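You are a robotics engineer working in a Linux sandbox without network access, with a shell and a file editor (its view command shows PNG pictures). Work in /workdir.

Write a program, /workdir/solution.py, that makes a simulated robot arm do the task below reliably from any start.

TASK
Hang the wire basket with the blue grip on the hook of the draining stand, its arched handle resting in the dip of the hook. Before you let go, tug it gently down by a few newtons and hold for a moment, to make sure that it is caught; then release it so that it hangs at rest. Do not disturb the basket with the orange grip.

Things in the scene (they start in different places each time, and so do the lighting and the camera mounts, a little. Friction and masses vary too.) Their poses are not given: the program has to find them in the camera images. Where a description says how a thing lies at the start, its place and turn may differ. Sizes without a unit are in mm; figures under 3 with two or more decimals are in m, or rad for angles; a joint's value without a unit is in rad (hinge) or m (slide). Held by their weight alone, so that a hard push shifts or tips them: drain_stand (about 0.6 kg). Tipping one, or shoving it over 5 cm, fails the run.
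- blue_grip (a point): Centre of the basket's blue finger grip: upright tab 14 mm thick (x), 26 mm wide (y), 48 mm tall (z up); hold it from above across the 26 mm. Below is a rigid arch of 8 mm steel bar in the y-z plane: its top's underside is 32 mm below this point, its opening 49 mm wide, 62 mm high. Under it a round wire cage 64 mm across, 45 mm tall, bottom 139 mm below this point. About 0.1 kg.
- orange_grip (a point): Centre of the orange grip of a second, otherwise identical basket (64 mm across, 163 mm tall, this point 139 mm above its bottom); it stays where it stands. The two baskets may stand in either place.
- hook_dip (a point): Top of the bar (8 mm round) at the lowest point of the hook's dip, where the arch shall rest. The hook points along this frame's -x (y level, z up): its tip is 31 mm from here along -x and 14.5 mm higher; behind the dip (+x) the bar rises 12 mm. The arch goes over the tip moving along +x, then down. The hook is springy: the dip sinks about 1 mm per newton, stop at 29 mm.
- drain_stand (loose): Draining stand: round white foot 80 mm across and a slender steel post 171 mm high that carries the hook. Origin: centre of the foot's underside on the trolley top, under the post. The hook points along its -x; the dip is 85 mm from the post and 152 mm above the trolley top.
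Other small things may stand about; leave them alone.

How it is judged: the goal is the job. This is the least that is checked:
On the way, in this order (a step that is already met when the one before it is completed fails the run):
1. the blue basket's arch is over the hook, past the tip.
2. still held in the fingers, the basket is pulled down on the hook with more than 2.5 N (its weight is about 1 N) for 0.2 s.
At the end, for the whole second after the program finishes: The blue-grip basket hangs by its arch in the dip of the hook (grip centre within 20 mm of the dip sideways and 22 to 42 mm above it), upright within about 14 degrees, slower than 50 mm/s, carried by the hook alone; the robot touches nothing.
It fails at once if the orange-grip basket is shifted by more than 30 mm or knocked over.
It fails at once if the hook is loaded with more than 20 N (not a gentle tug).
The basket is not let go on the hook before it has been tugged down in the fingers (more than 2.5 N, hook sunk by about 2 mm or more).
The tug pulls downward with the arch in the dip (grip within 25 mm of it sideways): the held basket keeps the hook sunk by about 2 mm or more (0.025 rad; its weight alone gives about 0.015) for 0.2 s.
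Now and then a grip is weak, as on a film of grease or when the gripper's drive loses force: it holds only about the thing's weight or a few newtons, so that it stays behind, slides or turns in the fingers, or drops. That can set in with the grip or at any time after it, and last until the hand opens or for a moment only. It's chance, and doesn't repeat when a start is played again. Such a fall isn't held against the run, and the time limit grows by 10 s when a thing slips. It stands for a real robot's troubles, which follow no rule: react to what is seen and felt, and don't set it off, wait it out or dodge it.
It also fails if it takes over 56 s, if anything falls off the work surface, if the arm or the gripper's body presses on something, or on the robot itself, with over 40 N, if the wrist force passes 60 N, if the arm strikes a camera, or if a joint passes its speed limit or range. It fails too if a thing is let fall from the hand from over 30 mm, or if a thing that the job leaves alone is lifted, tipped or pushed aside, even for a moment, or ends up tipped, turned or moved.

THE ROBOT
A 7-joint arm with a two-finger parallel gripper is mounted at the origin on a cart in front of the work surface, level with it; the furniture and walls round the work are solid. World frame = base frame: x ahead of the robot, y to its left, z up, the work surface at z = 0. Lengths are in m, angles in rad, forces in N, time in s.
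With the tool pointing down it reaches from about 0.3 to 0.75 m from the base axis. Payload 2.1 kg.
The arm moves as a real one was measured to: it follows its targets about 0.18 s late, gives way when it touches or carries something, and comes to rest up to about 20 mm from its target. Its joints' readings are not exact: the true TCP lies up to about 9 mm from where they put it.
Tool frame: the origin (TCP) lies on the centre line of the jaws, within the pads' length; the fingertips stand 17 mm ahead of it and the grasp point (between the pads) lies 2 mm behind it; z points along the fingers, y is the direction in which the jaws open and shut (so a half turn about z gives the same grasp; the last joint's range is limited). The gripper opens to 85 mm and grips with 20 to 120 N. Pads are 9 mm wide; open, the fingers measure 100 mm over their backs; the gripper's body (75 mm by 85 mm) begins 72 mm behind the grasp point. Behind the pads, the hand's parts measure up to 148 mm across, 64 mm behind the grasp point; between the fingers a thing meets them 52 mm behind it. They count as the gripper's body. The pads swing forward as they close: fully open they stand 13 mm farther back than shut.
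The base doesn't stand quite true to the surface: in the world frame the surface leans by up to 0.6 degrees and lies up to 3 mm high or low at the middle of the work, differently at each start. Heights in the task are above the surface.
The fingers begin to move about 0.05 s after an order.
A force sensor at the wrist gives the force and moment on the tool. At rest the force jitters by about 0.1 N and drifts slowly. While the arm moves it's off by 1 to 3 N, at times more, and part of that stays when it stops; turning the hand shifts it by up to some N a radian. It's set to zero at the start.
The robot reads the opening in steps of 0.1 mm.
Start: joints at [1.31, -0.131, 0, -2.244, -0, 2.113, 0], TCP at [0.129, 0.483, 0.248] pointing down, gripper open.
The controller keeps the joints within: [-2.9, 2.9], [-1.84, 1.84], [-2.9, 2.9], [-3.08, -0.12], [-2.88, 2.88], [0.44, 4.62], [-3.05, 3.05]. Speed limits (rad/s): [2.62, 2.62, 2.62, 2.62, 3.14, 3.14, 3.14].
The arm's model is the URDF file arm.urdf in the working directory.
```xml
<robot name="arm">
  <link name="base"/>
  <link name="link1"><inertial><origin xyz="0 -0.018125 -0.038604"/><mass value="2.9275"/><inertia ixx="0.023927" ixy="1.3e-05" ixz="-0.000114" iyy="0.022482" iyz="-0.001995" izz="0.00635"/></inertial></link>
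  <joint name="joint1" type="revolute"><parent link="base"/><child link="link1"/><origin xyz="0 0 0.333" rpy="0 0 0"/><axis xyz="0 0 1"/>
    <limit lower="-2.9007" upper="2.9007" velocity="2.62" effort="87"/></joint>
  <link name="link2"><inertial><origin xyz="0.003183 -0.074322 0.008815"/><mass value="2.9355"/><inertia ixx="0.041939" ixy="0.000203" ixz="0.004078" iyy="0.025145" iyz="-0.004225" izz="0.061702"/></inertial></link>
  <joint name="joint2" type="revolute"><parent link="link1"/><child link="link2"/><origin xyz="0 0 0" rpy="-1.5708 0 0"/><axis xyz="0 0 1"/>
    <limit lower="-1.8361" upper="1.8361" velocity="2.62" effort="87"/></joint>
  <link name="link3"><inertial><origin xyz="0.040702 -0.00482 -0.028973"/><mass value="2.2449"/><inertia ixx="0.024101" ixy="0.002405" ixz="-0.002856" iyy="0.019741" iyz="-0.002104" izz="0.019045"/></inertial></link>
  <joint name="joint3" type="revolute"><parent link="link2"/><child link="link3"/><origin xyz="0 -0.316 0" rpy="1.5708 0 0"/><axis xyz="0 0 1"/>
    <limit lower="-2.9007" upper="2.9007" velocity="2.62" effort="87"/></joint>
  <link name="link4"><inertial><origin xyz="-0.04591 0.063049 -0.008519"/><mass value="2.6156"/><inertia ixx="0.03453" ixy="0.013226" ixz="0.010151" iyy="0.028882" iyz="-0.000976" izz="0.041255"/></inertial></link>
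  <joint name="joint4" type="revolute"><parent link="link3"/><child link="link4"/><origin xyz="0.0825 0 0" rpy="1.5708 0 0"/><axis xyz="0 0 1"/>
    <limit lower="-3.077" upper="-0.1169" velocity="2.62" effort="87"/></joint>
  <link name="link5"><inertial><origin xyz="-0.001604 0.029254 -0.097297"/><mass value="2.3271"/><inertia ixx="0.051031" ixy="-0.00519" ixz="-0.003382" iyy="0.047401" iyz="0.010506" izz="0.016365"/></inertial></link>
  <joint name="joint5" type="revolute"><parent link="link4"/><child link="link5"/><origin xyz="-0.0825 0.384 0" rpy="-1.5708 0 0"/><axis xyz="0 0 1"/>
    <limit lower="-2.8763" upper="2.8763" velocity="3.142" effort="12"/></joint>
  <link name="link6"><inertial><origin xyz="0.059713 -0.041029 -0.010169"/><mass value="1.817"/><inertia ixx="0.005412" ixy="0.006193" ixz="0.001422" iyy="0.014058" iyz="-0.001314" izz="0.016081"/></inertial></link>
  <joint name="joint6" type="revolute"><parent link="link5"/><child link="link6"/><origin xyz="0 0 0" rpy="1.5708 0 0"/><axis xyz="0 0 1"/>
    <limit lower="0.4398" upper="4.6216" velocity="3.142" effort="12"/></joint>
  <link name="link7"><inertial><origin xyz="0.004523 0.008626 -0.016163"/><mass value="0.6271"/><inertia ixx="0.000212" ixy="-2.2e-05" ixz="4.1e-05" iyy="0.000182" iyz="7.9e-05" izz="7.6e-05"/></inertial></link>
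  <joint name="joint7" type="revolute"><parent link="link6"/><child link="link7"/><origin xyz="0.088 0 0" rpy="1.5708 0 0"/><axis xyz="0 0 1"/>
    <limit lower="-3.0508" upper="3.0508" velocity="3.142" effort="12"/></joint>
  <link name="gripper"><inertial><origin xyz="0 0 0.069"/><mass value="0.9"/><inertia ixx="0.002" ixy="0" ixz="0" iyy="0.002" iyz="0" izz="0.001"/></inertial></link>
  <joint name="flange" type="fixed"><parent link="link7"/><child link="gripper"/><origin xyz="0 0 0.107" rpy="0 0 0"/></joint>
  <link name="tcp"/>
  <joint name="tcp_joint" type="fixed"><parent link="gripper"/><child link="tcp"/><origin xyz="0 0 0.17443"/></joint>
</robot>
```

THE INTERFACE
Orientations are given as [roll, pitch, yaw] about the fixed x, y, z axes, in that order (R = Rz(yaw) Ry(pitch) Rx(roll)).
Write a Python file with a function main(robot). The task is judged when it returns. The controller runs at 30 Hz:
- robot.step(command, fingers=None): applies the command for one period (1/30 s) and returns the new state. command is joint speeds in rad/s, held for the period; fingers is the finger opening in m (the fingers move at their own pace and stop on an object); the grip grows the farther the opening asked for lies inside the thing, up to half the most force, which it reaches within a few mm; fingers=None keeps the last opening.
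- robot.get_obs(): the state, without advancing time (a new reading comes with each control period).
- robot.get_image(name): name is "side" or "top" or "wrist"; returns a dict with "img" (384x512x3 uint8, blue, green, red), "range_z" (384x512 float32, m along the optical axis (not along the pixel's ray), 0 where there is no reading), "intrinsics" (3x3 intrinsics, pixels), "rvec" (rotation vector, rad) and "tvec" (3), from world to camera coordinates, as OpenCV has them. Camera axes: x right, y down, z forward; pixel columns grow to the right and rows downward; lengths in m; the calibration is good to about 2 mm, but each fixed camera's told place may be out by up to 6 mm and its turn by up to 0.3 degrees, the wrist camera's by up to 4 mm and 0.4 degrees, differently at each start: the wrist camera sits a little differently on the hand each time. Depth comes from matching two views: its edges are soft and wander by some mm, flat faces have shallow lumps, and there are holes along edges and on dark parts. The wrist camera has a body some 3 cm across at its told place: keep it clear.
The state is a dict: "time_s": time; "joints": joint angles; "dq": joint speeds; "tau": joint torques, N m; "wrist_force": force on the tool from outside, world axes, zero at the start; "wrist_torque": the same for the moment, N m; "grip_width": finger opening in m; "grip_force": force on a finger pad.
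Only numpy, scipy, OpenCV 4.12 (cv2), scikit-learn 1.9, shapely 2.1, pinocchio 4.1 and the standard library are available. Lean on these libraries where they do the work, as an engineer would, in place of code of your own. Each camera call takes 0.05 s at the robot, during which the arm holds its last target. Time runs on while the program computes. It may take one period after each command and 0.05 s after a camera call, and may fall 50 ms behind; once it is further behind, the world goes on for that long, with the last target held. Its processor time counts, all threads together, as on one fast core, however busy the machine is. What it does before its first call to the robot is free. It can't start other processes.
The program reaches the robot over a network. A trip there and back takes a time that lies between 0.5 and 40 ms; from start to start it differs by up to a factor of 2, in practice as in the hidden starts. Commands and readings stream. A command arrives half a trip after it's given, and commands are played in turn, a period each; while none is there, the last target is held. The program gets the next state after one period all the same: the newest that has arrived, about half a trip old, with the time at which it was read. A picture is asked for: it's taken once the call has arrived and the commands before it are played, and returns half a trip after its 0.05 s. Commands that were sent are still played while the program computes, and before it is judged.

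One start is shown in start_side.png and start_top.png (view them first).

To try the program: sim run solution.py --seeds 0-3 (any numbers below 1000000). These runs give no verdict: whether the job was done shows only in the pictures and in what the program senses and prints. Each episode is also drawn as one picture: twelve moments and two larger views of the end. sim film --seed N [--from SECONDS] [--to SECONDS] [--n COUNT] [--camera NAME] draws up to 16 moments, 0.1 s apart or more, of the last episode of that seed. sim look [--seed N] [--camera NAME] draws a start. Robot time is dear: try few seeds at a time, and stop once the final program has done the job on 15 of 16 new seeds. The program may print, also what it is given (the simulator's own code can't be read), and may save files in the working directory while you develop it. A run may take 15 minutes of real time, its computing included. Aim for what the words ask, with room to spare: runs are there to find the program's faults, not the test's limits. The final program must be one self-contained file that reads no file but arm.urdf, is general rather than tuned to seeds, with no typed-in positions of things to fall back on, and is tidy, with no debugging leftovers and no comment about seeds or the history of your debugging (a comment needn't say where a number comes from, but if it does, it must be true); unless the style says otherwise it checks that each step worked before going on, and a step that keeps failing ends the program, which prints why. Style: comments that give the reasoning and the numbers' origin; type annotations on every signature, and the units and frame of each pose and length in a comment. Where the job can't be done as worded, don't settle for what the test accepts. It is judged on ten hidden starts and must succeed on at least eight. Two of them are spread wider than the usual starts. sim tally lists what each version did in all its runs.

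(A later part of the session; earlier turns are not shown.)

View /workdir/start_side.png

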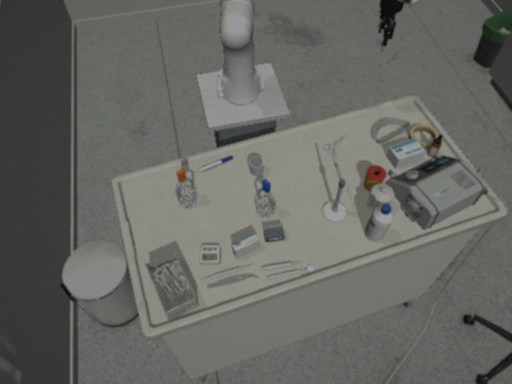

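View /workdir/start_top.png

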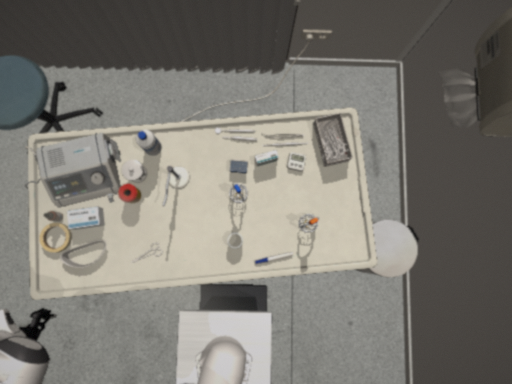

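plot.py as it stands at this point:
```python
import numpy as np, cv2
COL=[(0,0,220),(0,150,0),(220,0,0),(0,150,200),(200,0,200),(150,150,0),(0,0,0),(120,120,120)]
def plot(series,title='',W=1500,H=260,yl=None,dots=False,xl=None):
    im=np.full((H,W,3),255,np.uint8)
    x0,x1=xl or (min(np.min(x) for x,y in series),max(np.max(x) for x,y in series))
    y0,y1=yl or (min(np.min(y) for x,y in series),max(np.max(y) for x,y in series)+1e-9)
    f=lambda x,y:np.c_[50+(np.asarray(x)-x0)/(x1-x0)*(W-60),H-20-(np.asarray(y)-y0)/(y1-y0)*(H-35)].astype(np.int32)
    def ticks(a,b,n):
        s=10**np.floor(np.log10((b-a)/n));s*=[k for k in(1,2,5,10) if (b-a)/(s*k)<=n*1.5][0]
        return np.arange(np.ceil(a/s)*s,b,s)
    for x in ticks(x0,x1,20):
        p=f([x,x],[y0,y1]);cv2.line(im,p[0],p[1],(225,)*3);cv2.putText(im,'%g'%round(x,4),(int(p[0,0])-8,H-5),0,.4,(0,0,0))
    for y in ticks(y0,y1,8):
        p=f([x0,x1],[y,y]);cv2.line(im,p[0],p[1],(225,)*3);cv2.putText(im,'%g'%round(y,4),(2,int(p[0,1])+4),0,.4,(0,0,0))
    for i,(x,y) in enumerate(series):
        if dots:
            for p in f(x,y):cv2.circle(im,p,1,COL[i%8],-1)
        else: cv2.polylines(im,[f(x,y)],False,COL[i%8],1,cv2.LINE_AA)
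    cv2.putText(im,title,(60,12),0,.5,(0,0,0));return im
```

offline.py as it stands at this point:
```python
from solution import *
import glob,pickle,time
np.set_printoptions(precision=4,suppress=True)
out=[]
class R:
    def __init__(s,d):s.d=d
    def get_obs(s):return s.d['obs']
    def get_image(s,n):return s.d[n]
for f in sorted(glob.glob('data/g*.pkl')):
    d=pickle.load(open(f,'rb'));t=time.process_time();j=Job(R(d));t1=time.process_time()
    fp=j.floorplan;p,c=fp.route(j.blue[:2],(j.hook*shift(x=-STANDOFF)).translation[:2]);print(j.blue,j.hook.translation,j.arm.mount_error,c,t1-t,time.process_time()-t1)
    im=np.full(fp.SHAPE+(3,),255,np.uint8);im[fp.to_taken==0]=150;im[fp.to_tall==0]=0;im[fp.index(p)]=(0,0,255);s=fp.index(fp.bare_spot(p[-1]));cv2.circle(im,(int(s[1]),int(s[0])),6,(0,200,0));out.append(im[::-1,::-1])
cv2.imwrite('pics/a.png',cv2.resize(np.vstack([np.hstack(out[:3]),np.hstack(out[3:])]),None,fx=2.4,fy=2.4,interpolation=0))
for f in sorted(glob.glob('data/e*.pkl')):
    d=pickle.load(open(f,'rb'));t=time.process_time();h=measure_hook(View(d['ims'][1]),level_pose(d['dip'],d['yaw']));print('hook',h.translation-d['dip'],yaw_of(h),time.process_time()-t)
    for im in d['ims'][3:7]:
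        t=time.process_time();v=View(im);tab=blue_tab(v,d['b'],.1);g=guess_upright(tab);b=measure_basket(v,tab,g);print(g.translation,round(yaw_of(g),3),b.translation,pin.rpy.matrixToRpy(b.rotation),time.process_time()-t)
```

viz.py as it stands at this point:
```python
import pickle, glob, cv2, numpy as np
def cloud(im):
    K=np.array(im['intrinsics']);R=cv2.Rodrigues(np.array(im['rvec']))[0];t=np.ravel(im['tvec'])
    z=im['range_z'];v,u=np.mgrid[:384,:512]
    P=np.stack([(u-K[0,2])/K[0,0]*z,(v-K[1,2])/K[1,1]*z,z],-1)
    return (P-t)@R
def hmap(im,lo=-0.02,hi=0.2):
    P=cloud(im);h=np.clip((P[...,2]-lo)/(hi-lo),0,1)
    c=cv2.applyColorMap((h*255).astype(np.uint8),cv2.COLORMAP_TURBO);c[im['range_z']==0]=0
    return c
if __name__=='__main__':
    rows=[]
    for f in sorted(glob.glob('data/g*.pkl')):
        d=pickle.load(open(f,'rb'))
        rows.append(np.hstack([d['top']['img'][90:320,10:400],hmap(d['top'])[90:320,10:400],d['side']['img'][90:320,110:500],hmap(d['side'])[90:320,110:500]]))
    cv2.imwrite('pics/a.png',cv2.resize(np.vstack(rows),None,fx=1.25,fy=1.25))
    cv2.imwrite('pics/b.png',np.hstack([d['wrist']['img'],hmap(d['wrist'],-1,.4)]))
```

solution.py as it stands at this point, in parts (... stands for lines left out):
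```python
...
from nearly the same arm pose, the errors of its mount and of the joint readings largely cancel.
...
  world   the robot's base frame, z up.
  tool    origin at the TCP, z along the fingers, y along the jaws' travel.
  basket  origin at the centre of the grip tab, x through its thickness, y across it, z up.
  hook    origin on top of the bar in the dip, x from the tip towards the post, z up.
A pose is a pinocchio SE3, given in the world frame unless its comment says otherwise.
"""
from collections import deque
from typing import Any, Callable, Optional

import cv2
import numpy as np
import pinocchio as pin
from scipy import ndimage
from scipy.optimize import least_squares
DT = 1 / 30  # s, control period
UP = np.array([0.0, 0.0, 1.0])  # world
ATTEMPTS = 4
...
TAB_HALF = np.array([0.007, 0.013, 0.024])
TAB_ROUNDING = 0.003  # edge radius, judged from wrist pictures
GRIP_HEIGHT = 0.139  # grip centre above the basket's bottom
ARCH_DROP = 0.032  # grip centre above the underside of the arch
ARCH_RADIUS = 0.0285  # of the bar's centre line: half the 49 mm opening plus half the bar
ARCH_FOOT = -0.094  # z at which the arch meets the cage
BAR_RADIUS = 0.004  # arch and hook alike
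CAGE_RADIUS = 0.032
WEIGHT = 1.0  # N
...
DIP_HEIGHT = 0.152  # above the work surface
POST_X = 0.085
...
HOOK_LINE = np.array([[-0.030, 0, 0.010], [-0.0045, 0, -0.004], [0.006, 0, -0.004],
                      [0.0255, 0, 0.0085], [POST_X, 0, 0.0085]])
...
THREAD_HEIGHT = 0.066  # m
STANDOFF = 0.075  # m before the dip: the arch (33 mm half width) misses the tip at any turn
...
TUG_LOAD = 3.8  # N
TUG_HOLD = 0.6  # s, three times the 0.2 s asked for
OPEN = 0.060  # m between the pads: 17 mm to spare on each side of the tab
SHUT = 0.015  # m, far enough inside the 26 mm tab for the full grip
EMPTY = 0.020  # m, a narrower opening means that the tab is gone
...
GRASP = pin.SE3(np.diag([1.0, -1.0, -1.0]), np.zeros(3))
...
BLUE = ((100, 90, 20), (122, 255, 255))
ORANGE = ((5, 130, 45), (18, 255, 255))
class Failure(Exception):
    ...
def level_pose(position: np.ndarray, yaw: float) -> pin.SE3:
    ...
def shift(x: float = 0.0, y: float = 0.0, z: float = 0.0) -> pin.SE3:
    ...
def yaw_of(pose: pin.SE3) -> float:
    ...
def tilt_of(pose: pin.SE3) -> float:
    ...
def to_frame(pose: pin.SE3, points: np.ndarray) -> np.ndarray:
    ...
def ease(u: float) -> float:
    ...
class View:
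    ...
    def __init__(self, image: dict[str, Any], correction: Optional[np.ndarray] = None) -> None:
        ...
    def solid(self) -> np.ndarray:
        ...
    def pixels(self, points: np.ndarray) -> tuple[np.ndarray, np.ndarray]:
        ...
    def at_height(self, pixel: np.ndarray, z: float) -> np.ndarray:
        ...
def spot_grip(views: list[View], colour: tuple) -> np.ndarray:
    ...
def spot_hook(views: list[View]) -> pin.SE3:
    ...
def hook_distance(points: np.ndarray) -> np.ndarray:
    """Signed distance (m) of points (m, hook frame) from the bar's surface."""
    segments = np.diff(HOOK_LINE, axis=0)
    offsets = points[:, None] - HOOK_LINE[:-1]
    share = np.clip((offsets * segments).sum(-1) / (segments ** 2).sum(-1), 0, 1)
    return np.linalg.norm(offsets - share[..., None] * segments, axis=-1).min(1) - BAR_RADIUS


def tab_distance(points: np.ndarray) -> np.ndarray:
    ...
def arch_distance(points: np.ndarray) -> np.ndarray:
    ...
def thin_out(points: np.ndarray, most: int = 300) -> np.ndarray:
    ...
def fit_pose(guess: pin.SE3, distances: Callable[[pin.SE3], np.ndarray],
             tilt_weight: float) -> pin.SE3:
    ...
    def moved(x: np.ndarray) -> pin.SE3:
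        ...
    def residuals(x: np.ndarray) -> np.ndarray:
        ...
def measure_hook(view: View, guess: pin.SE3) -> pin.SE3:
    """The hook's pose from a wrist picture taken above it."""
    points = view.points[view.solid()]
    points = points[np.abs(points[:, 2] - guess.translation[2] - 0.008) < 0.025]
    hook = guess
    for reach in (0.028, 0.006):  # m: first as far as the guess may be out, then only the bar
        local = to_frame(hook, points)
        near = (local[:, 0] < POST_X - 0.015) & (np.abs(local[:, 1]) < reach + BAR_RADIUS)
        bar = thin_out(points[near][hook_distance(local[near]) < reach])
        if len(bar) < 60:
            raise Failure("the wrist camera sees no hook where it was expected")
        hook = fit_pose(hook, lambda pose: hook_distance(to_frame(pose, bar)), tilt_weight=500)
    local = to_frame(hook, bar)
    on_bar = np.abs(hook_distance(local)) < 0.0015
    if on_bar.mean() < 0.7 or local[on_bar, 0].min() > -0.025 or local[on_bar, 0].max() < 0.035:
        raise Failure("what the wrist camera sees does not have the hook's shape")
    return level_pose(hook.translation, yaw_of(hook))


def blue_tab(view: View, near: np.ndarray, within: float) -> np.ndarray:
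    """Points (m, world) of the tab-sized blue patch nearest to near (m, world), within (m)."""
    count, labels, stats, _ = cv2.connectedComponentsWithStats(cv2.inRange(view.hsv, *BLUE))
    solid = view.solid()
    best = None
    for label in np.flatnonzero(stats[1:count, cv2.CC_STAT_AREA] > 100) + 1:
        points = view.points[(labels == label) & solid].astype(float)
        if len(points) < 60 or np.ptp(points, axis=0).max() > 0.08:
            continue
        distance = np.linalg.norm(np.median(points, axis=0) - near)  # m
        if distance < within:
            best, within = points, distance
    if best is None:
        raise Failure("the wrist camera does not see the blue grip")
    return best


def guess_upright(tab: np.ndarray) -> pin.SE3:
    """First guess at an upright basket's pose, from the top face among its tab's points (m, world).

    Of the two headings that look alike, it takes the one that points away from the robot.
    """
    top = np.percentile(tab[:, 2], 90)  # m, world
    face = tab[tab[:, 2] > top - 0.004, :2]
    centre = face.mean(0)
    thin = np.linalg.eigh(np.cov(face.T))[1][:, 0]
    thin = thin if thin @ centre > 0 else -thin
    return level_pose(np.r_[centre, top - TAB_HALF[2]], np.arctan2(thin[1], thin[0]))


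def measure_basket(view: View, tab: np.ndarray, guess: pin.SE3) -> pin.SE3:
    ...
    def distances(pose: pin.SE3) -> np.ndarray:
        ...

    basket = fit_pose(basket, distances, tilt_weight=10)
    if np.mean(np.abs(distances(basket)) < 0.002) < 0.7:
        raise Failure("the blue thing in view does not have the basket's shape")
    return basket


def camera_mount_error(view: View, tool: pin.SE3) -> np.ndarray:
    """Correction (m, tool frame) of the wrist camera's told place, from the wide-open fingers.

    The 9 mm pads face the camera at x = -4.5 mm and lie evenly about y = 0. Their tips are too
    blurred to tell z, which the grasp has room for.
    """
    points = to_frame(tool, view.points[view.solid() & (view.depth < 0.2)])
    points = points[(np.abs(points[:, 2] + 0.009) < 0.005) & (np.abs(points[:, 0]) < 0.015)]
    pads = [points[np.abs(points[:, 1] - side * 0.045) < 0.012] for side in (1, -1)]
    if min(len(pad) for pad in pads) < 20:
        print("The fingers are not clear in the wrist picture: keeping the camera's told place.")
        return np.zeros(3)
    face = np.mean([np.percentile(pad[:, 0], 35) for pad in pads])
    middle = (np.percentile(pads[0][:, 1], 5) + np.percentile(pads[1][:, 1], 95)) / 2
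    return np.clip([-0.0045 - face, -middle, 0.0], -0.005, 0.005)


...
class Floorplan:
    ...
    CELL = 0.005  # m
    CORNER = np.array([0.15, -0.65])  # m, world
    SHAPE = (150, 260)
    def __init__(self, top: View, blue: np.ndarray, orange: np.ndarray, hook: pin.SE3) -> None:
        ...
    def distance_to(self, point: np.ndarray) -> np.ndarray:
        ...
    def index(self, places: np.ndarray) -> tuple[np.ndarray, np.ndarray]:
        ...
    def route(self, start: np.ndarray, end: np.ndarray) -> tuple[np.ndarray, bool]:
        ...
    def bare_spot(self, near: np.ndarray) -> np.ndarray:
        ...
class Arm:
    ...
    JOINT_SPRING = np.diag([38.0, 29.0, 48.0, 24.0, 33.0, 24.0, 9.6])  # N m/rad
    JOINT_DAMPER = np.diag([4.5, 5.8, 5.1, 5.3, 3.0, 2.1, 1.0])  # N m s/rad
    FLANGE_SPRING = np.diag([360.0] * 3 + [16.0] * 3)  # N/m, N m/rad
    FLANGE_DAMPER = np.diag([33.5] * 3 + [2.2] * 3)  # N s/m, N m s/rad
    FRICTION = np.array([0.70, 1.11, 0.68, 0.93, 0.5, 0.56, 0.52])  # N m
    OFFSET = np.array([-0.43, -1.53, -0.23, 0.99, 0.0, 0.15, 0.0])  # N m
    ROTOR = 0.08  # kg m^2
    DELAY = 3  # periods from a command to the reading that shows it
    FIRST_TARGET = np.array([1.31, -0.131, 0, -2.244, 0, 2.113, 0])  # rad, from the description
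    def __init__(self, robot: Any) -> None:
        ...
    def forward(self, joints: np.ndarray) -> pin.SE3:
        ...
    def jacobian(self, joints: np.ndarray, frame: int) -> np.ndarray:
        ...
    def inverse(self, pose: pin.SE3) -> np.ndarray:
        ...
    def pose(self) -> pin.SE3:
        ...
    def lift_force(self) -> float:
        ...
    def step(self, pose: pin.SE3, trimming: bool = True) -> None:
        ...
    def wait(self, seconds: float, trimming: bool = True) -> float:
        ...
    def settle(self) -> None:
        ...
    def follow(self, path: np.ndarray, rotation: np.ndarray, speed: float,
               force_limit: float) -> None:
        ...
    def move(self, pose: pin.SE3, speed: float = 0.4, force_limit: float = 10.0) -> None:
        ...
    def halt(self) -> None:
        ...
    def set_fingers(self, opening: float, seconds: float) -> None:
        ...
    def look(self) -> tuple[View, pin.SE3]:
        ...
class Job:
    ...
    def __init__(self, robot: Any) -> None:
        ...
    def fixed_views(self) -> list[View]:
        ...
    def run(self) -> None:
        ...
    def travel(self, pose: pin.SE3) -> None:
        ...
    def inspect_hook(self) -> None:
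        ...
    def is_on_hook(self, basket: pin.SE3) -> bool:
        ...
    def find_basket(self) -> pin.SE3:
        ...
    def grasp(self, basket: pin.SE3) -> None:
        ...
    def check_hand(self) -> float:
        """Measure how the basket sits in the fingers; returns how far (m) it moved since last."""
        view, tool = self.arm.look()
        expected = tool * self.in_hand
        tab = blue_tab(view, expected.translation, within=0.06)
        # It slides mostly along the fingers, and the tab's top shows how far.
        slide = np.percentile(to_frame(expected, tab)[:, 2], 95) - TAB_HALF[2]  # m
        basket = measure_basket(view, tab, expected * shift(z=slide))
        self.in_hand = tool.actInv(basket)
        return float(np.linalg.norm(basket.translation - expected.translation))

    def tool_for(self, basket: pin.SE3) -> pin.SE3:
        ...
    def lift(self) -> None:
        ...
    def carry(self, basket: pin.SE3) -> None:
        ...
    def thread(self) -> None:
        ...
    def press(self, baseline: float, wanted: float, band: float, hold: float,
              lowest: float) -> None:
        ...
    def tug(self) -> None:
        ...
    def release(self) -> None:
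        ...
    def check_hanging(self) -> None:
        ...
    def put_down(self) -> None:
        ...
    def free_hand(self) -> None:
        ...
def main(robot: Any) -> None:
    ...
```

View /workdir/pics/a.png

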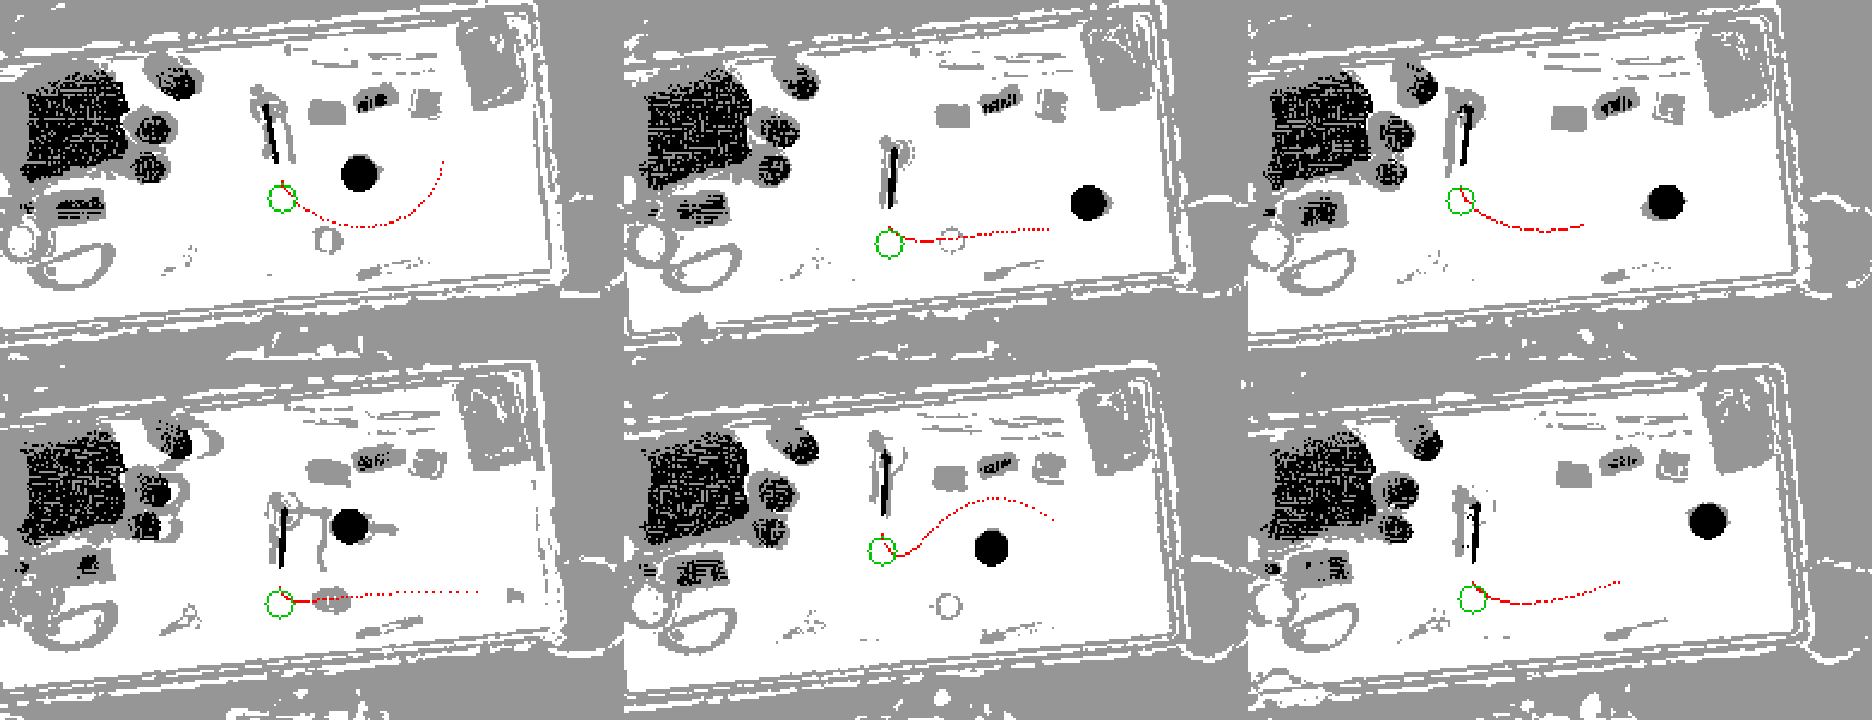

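```bash
cd /workdir; python3 - <<'E'
s=open('solution.py').read()
def rep(a,b):
    global s
    assert s.count(a)==1,a
    s=s.replace(a,b)
rep('''    """Signed distance (m) of points (m, hook frame) from the bar's surface."""
''','''    """Signed distance (m) of points (m, hook frame) from the bar's upper surface.

    The camera cannot see the underside, so points below the centre line count as ever deeper.
    """
''')
rep('''    return np.linalg.norm(offsets - share[..., None] * segments, axis=-1).min(1) - BAR_RADIUS
''','''    offsets = offsets - share[..., None] * segments
    x, y, z = offsets[np.arange(len(points)), (offsets ** 2).sum(-1).argmin(1)].T
    return np.sqrt(x ** 2 + y ** 2 + np.maximum(z, 0) ** 2) + np.minimum(z, 0) - BAR_RADIUS
''')
rep("[hook_distance(local[near]) < reach]","[np.abs(hook_distance(local[near])) < reach]")
rep('''def blue_tab(view: View, near: np.ndarray, within: float) -> np.ndarray:
    """Points (m, world) of the tab-sized blue patch nearest to near (m, world), within (m)."""
''','''class Tab(NamedTuple):
    """The blue tab as a wrist picture shows it."""

    points: np.ndarray  # m, world
    outline: np.ndarray  # columns and rows of the pixels on its convex hull


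def blue_tab(view: View, near: np.ndarray, within: float) -> Tab:
    """The tab-sized blue patch nearest to near (m, world), no farther off than within (m)."""
''')
rep("            best, within = points, distance\n","""            outline = cv2.convexHull(cv2.findNonZero((labels == label).astype(np.uint8)))
            best, within = Tab(points, outline.reshape(-1, 2)), distance
""")
rep("Callable, Optional","Callable, NamedTuple, Optional")
a=s.index('def guess_upright');b=s.index('def camera_mount_error')
s=s[:a]+'''def guess_upright(tab: Tab) -> pin.SE3:
    """First guess at an upright basket's pose, from the top face of its tab.

    Of the two headings that look alike, it takes the one that points away from the robot.
    """
    top = np.percentile(tab.points[:, 2], 90)  # m, world
    face = tab.points[tab.points[:, 2] > top - 0.004, :2]
    centre = face.mean(0)
    thin = np.linalg.eigh(np.cov(face.T))[1][:, 0]
    thin = thin if thin @ centre > 0 else -thin
    return level_pose(np.r_[centre, top - TAB_HALF[2]], np.arctan2(thin[1], thin[0]))


def measure_basket(view: View, tab: Tab, guess: pin.SE3) -> pin.SE3:
    """The basket's pose from its tab and its arch in a wrist picture.

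    Depth is blurred on the tab's steep sides, so the sharp colour outline has an equal say: in
    each of 32 directions the model must reach as far in the picture as the blue pixels do.
    """
    angles = np.linspace(0, 2 * np.pi, 32, endpoint=False)
    directions = np.array([np.cos(angles), np.sin(angles)])
    reach = (tab.outline @ directions).max(0) + 0.5  # pixels, to the outer edge of the last one
    corners = np.array(list(product((-1, 1), repeat=3))) * (TAB_HALF - TAB_ROUNDING)  # m, basket
    focal = view.intrinsics[0, 0]  # pixels
    face = thin_out(tab.points, 160)
    arch = np.empty((0, 3))  # m, world

    def distances(pose: pin.SE3) -> np.ndarray:
        """Of outline, tab and arch from the model at a pose (m)."""
        seen = to_frame(view.pose, corners @ pose.rotation.T + pose.translation) @ view.intrinsics.T
        depth = seen[:, 2:]
        model = ((seen[:, :2] @ directions + TAB_ROUNDING * focal) / depth).max(0)
        return np.r_[np.tile((reach - model) * depth.mean() / focal, 5),
                     tab_distance(to_frame(pose, face)), arch_distance(to_frame(pose, arch))]

    basket = fit_pose(guess, distances, tilt_weight=30)
    points = view.points[view.solid()]
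    local = to_frame(basket, points)
    # Below the fingertips and above the cage; a hook through the middle is left out.
    near = (np.abs(local[:, 0]) < 0.012) & (np.abs(np.abs(local[:, 1]) - 0.026) < 0.014)
    near &= (local[:, 2] < -0.025) & (local[:, 2] > ARCH_FOOT + 0.01)
    arch = thin_out(points[near][arch_distance(local[near]) < 0.008], 150)
    basket = fit_pose(basket, distances, tilt_weight=10)
    if np.mean(np.abs(distances(basket)) < 0.0025) < 0.7:
        raise Failure("the blue thing in view does not have the basket's shape")
    return basket


'''+s[b:]
rep("from typing import","from itertools import product\nfrom typing import")
rep("to_frame(expected, tab)[:, 2]","to_frame(expected, tab.points)[:, 2]")
open('solution.py','w').write(s)
E
cat >> offline.py <<'E'
def overlay(v,b,S=6):
    g=np.stack(np.meshgrid(*[np.linspace(-1,1,15)]*3),-1).reshape(-1,3);c=np.array(list(product((-1,1),repeat=3)))*(TAB_HALF-TAB_ROUNDING)
    g=g[np.abs(g).max(1)==1];g/=np.linalg.norm(g,axis=1)[:,None];P=(c[:,None]+g*TAB_ROUNDING).reshape(-1,3)
    def pr(P):
        q=to_frame(v.pose,P@b.rotation.T+b.translation)@v.intrinsics.T;return q[:,:2]/q[:,2:]
    u,w=pr(np.zeros((1,3)))[0].astype(int);im=cv2.getRectSubPix(cv2.convertScaleAbs(v.colour,alpha=1.6),(81,81),(float(u),float(w)));im=cv2.resize(im,None,fx=S,fy=S,interpolation=0)
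    f=lambda P:((pr(P)-[u-40,w-40]+.5)*S).astype(np.int32)
    cv2.polylines(im,[cv2.convexHull(f(P))],True,(0,255,255));a=np.linspace(0,np.pi,20)
    A=np.vstack([[0,.0285,-.094],np.c_[0*a,.0285*np.cos(a),-.0565+.0285*np.sin(a)],[0,-.0285,-.094]]);cv2.polylines(im,[f(A)],False,(0,0,255));return im
rows=[]
for f in sorted(glob.glob('data/e*.pkl')):
    d=pickle.load(open(f,'rb'));r=[]
    for im in d['ims'][3:7]:
        v=View(im);tab=blue_tab(v,d['b'],.1);r.append(overlay(v,measure_basket(v,tab,guess_upright(tab))))
    rows.append(np.hstack(r))
cv2.imwrite('pics/b.png',np.vstack(rows))
E
OMP_NUM_THREADS=1 python3 offline.py | tail -15
```

View /workdir/pics/b.png

```text
hook [ 0.009  -0.0113  0.0049] -0.09474904594744363 0.07876666999999982
[ 0.4359 -0.062   0.1448] -0.816 [ 0.4381 -0.0628  0.144 ] [ 0.0272 -0.0488 -0.857 ] 0.07751022999999968
[ 0.4354 -0.0615  0.1445] -0.838 [ 0.438  -0.062   0.1438] [ 0.0159 -0.0217 -0.8305] 0.08312357100000023
[ 0.4378 -0.0612  0.1445] -0.818 [ 0.4397 -0.0594  0.1438] [ 0.013   0.0025 -0.7768] 0.087674056
[ 0.4391 -0.0616  0.1448] -0.793 [ 0.4398 -0.0608  0.144 ] [ 0.0327  0.0093 -0.7841] 0.08717821199999998
hook [ 0.004  -0.009   0.0087] 0.23022892091418523 0.07532400699999986
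[ 0.5603 -0.2846  0.1467] 0.289 [ 0.5624 -0.284   0.146 ] [-0.0148 -0.0356  0.3447] 0.07088644699999991
[ 0.5597 -0.2827  0.1466] 0.346 [ 0.5622 -0.2831  0.1459] [-0.0143 -0.023   0.3445] 0.08226169799999994
[ 0.5595 -0.2832  0.1467] 0.295 [ 0.5612 -0.2816  0.1461] [-0.0035 -0.0214  0.328 ] 0.06601725499999977
[ 0.5599 -0.2838  0.1468] 0.243 [ 0.5617 -0.2826  0.1461] [-0.0048 -0.0251  0.3161] 0.06521871700000004
hook [-0.0005 -0.005   0.0031] -0.03467622280515887 0.05524877200000011
[ 0.4093 -0.3542  0.1403] -0.436 [ 0.4116 -0.3542  0.1396] [ 0.0205 -0.0447 -0.4807] 0.06954379
[ 0.4091 -0.3535  0.1401] -0.446 [ 0.4115 -0.3536  0.1394] [ 0.0093 -0.0332 -0.4645] 0.06446978100000011
[ 0.409  -0.353   0.1404] -0.438 [ 0.4105 -0.3513  0.1396] [ 0.0163 -0.0211 -0.4963] 0.06918100800000015
[ 0.4089 -0.3528  0.1403] -0.448 [ 0.4105 -0.3521  0.1396] [ 0.0158 -0.0245 -0.489 ] 0.06408017999999993
```

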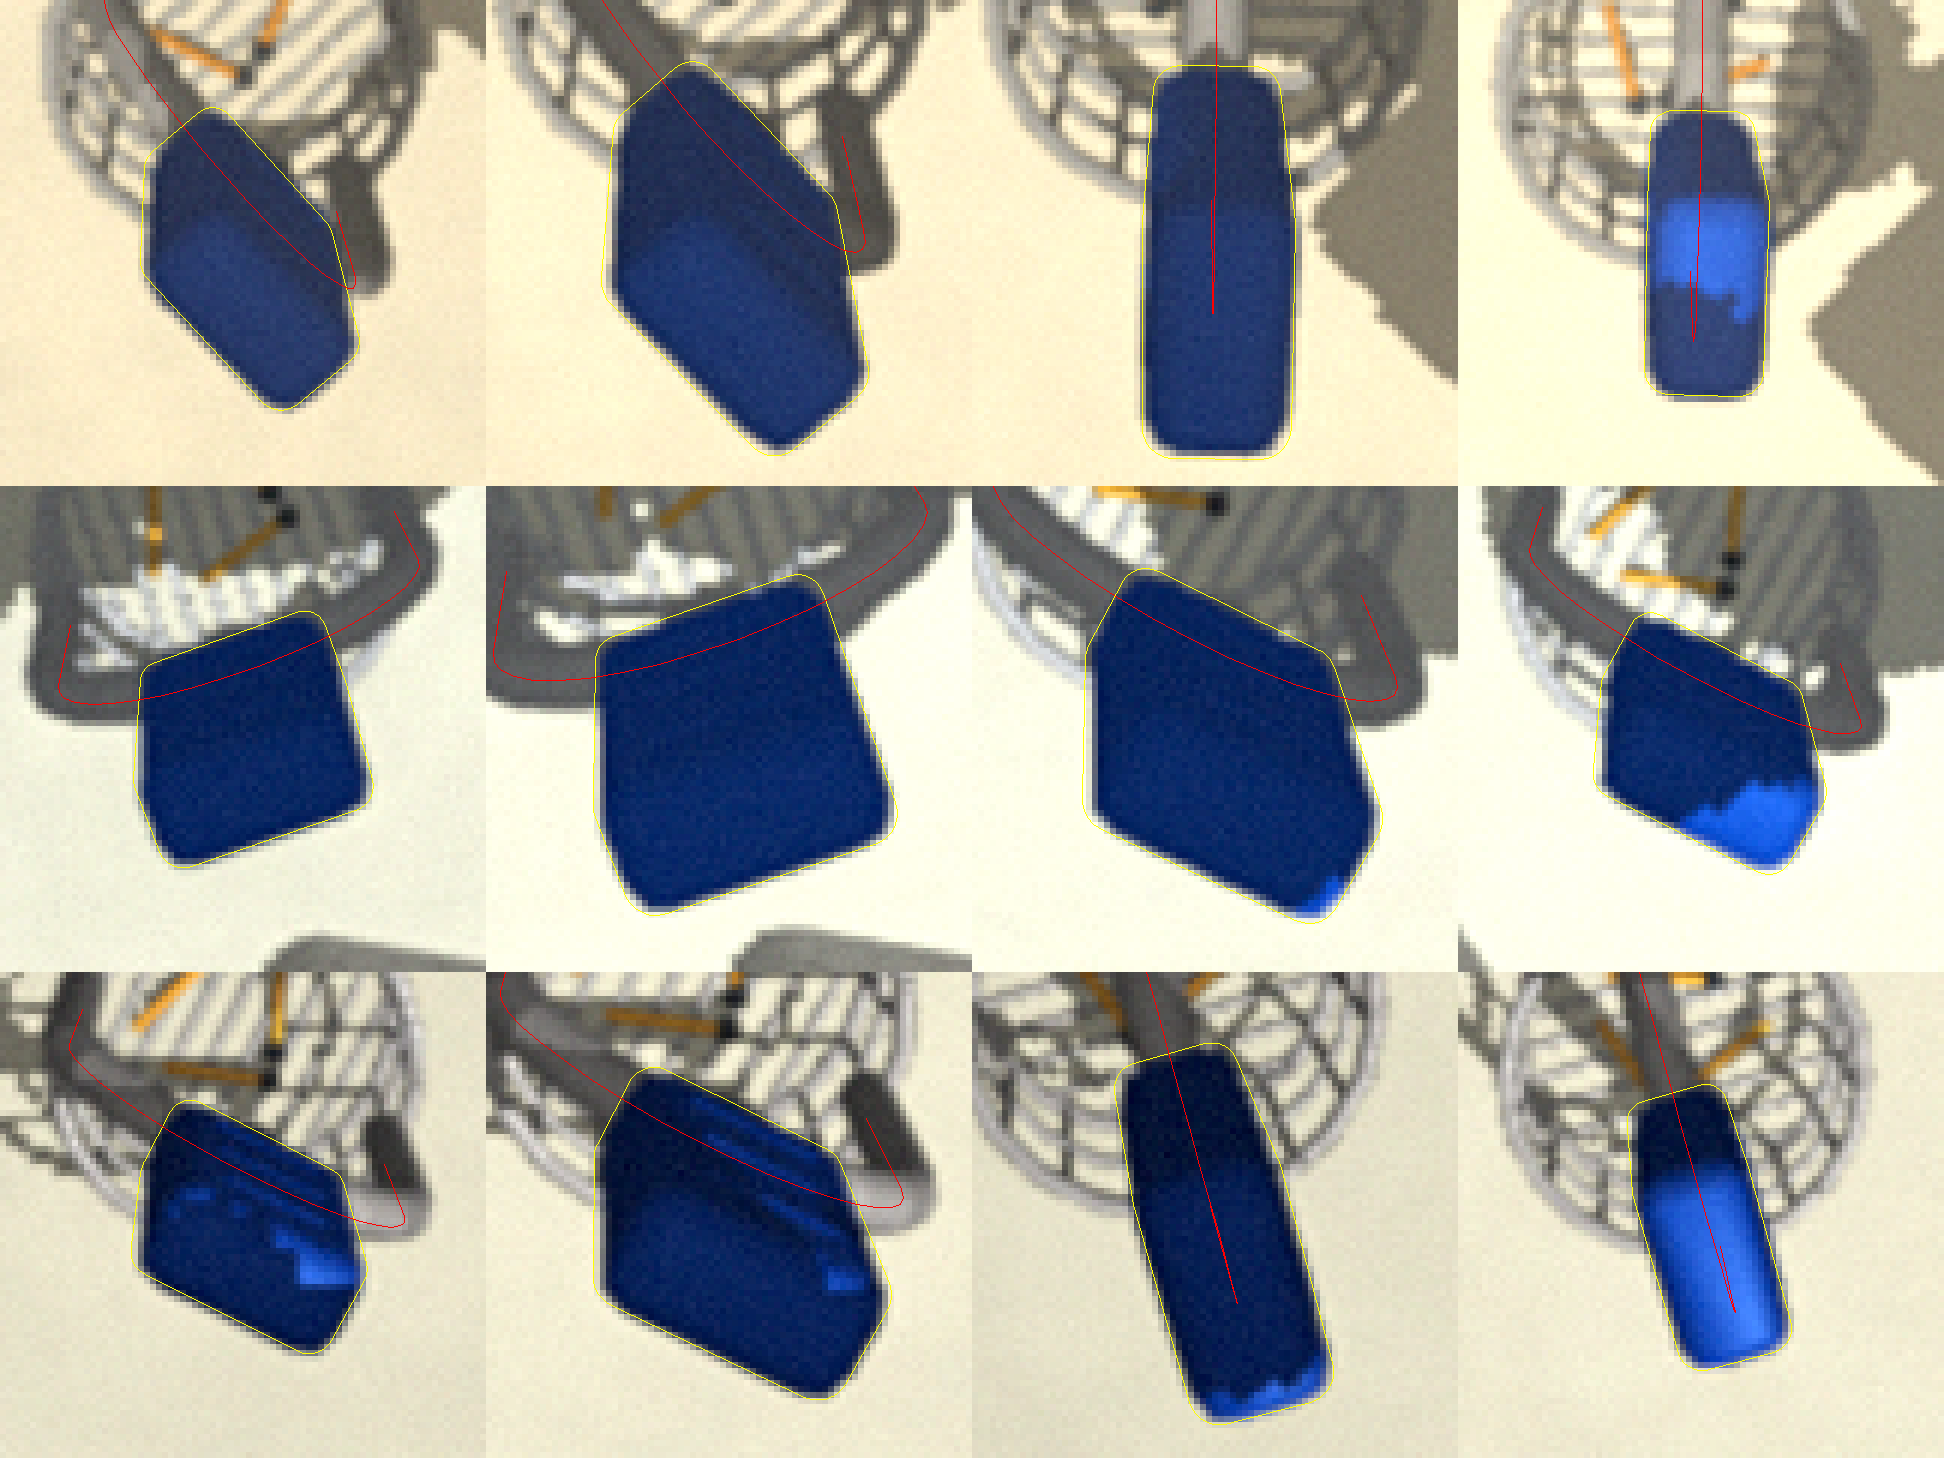

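```bash
cd /workdir; cat solution.py harness.py > dev.py; sim run dev.py --seeds 0-2
cat > vr.py <<'E'
import sys,glob,pickle
from plot import *
from viz import hmap
f=sys.argv[1];f=f if 'pkl' in f else sorted(glob.glob('data/r*.pkl'))[int(f)]
d=pickle.load(open(f,'rb'));L=d['log'];t=np.array([l['time_s'] for l in L]);g=lambda k:np.array([l[k] for l in L])
p,go,F=g('p')*1000,g('goal')*1000,g('wrist_force')
xl=tuple(map(float,sys.argv[2:4])) or None
k=np.ones(len(t),bool) if not xl else (t>xl[0])&(t<xl[1])
e=p-np.roll(go,3,axis=0)
o=[plot([(t[k],e[k,i]) for i in range(3)],'err '+' '.join('%s %.1f'%(e[0],e[1]) for e in d['ev']),yl=(-8,8)),plot([(t[k],F[k,i]) for i in range(3)],'F'),plot([(t[k],p[k,2]),(t[k],go[k,2])],'z'),plot([(t[k],g('grip_force')[k]),(t[k],g('grip_width')[k]*1000)],'grip'),plot([(t[k],g('trim')[k,i]) for i in range(7)],'trim')]
cv2.imwrite('pics/a.png',np.vstack(o))
I=[cv2.putText(cv2.convertScaleAbs(i['img'],alpha=1.4),'%s %.1f'%(i['tag'],i['obs']['time_s']),(5,20),0,.7,(0,0,255),2) for i in d['ims'] if i['name']=='wrist'][1:17]
I+=[I[0]*0]*(-len(I)%4);cv2.imwrite('pics/b.png',np.vstack([np.hstack(I[i:i+4]) for i in range(0,len(I),4)]))
E
python3 vr.py -1
```

View /workdir/pics/a.png

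View /workdir/pics/b.png

```text
seed 0: ran (31.37 s, 0.06 s of it while the program computed)
  peaks (forces smoothed over 0.04 s; joint_speed as a share of its limit): {'wrist_N': 3.38, 'joint_speed': 0.48}
  printed:
    The basket hangs: grip 2.0 mm beside and 30.8 mm above the dip, leaning 2.7 degrees.
    hook [0.589 0.067 0.161] 0.23 stood [ 0.56  -0.284  0.146] 0.36 mount [-2.6  0.5  0. ]
    inspect_hook 3.8 | find_basket 7.7 | grasp 9.6 [-0.1, 0.6, 0.7, -0.4, -0.6, -0.5] | lift 10.5 | carry 14.8 | thread 17.7 | tug 26.3 [-0.1, 0.4, 0.8, -0.3, -0.6, -0.6] | release 29.5 | check_hanging 30.0
    tug peak [-0.2  -0.    4.42] min grip force 58.96615576202748
    data/r1799216644851546402.pkl
seed 1: ran (27.28 s, 0.1 s of it while the program computed)
  peaks (forces smoothed over 0.04 s; joint_speed as a share of its limit): {'wrist_N': 2.91, 'joint_speed': 0.47}
  printed:
    The basket hangs: grip 1.3 mm beside and 30.2 mm above the dip, leaning 1.8 degrees.
    hook [0.598 0.187 0.157] -0.07 stood [ 0.436 -0.059  0.144] -0.81 mount [-1.7 -3.1  0. ]
    inspect_hook 3.5 | find_basket 8.2 | grasp 10.2 [-1.3, 0.0, 0.1, -0.1, -1.2, 0.2] | lift 10.9 | carry 14.8 | thread 17.7 | tug 23.1 [-1.3, 0.1, -0.0, -0.2, -0.9, -0.1] | release 25.4 | check_hanging 25.8
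    tug peak [-0.29  0.37  4.14] min grip force 58.82509410381317
    data/r1799216633427889070.pkl
seed 2: ran (30.43 s, 0.06 s of it while the program computed)
  peaks (forces smoothed over 0.04 s; joint_speed as a share of its limit): {'wrist_N': 2.84, 'joint_speed': 0.45}
  printed:
    The basket hangs: grip 1.7 mm beside and 30.6 mm above the dip, leaning 2.7 degrees.
    hook [0.496 0.055 0.155] -0.04 stood [ 0.408 -0.354  0.139] -0.46 mount [-3.4  0.3  0. ]
    inspect_hook 3.5 | find_basket 7.6 | grasp 10.1 [-0.4, 0.1, 0.5, 0.4, -1.0, -0.6] | lift 11.1 | carry 16.1 | thread 19.1 | tug 25.3 [-0.2, -0.0, 0.6, 0.0, -1.0, -0.2] | release 28.5 | check_hanging 29.0
    tug peak [-0.18  0.07  4.28] min grip force 58.94599199295044
    data/r1799216640780109475.pkl
seed 0 drawn, picture: /workdir/pics/film_12_0.png
seed 1 drawn, picture: /workdir/pics/film_12_1.png
seed 2 drawn, picture: /workdir/pics/film_12_2.png
3 run
```

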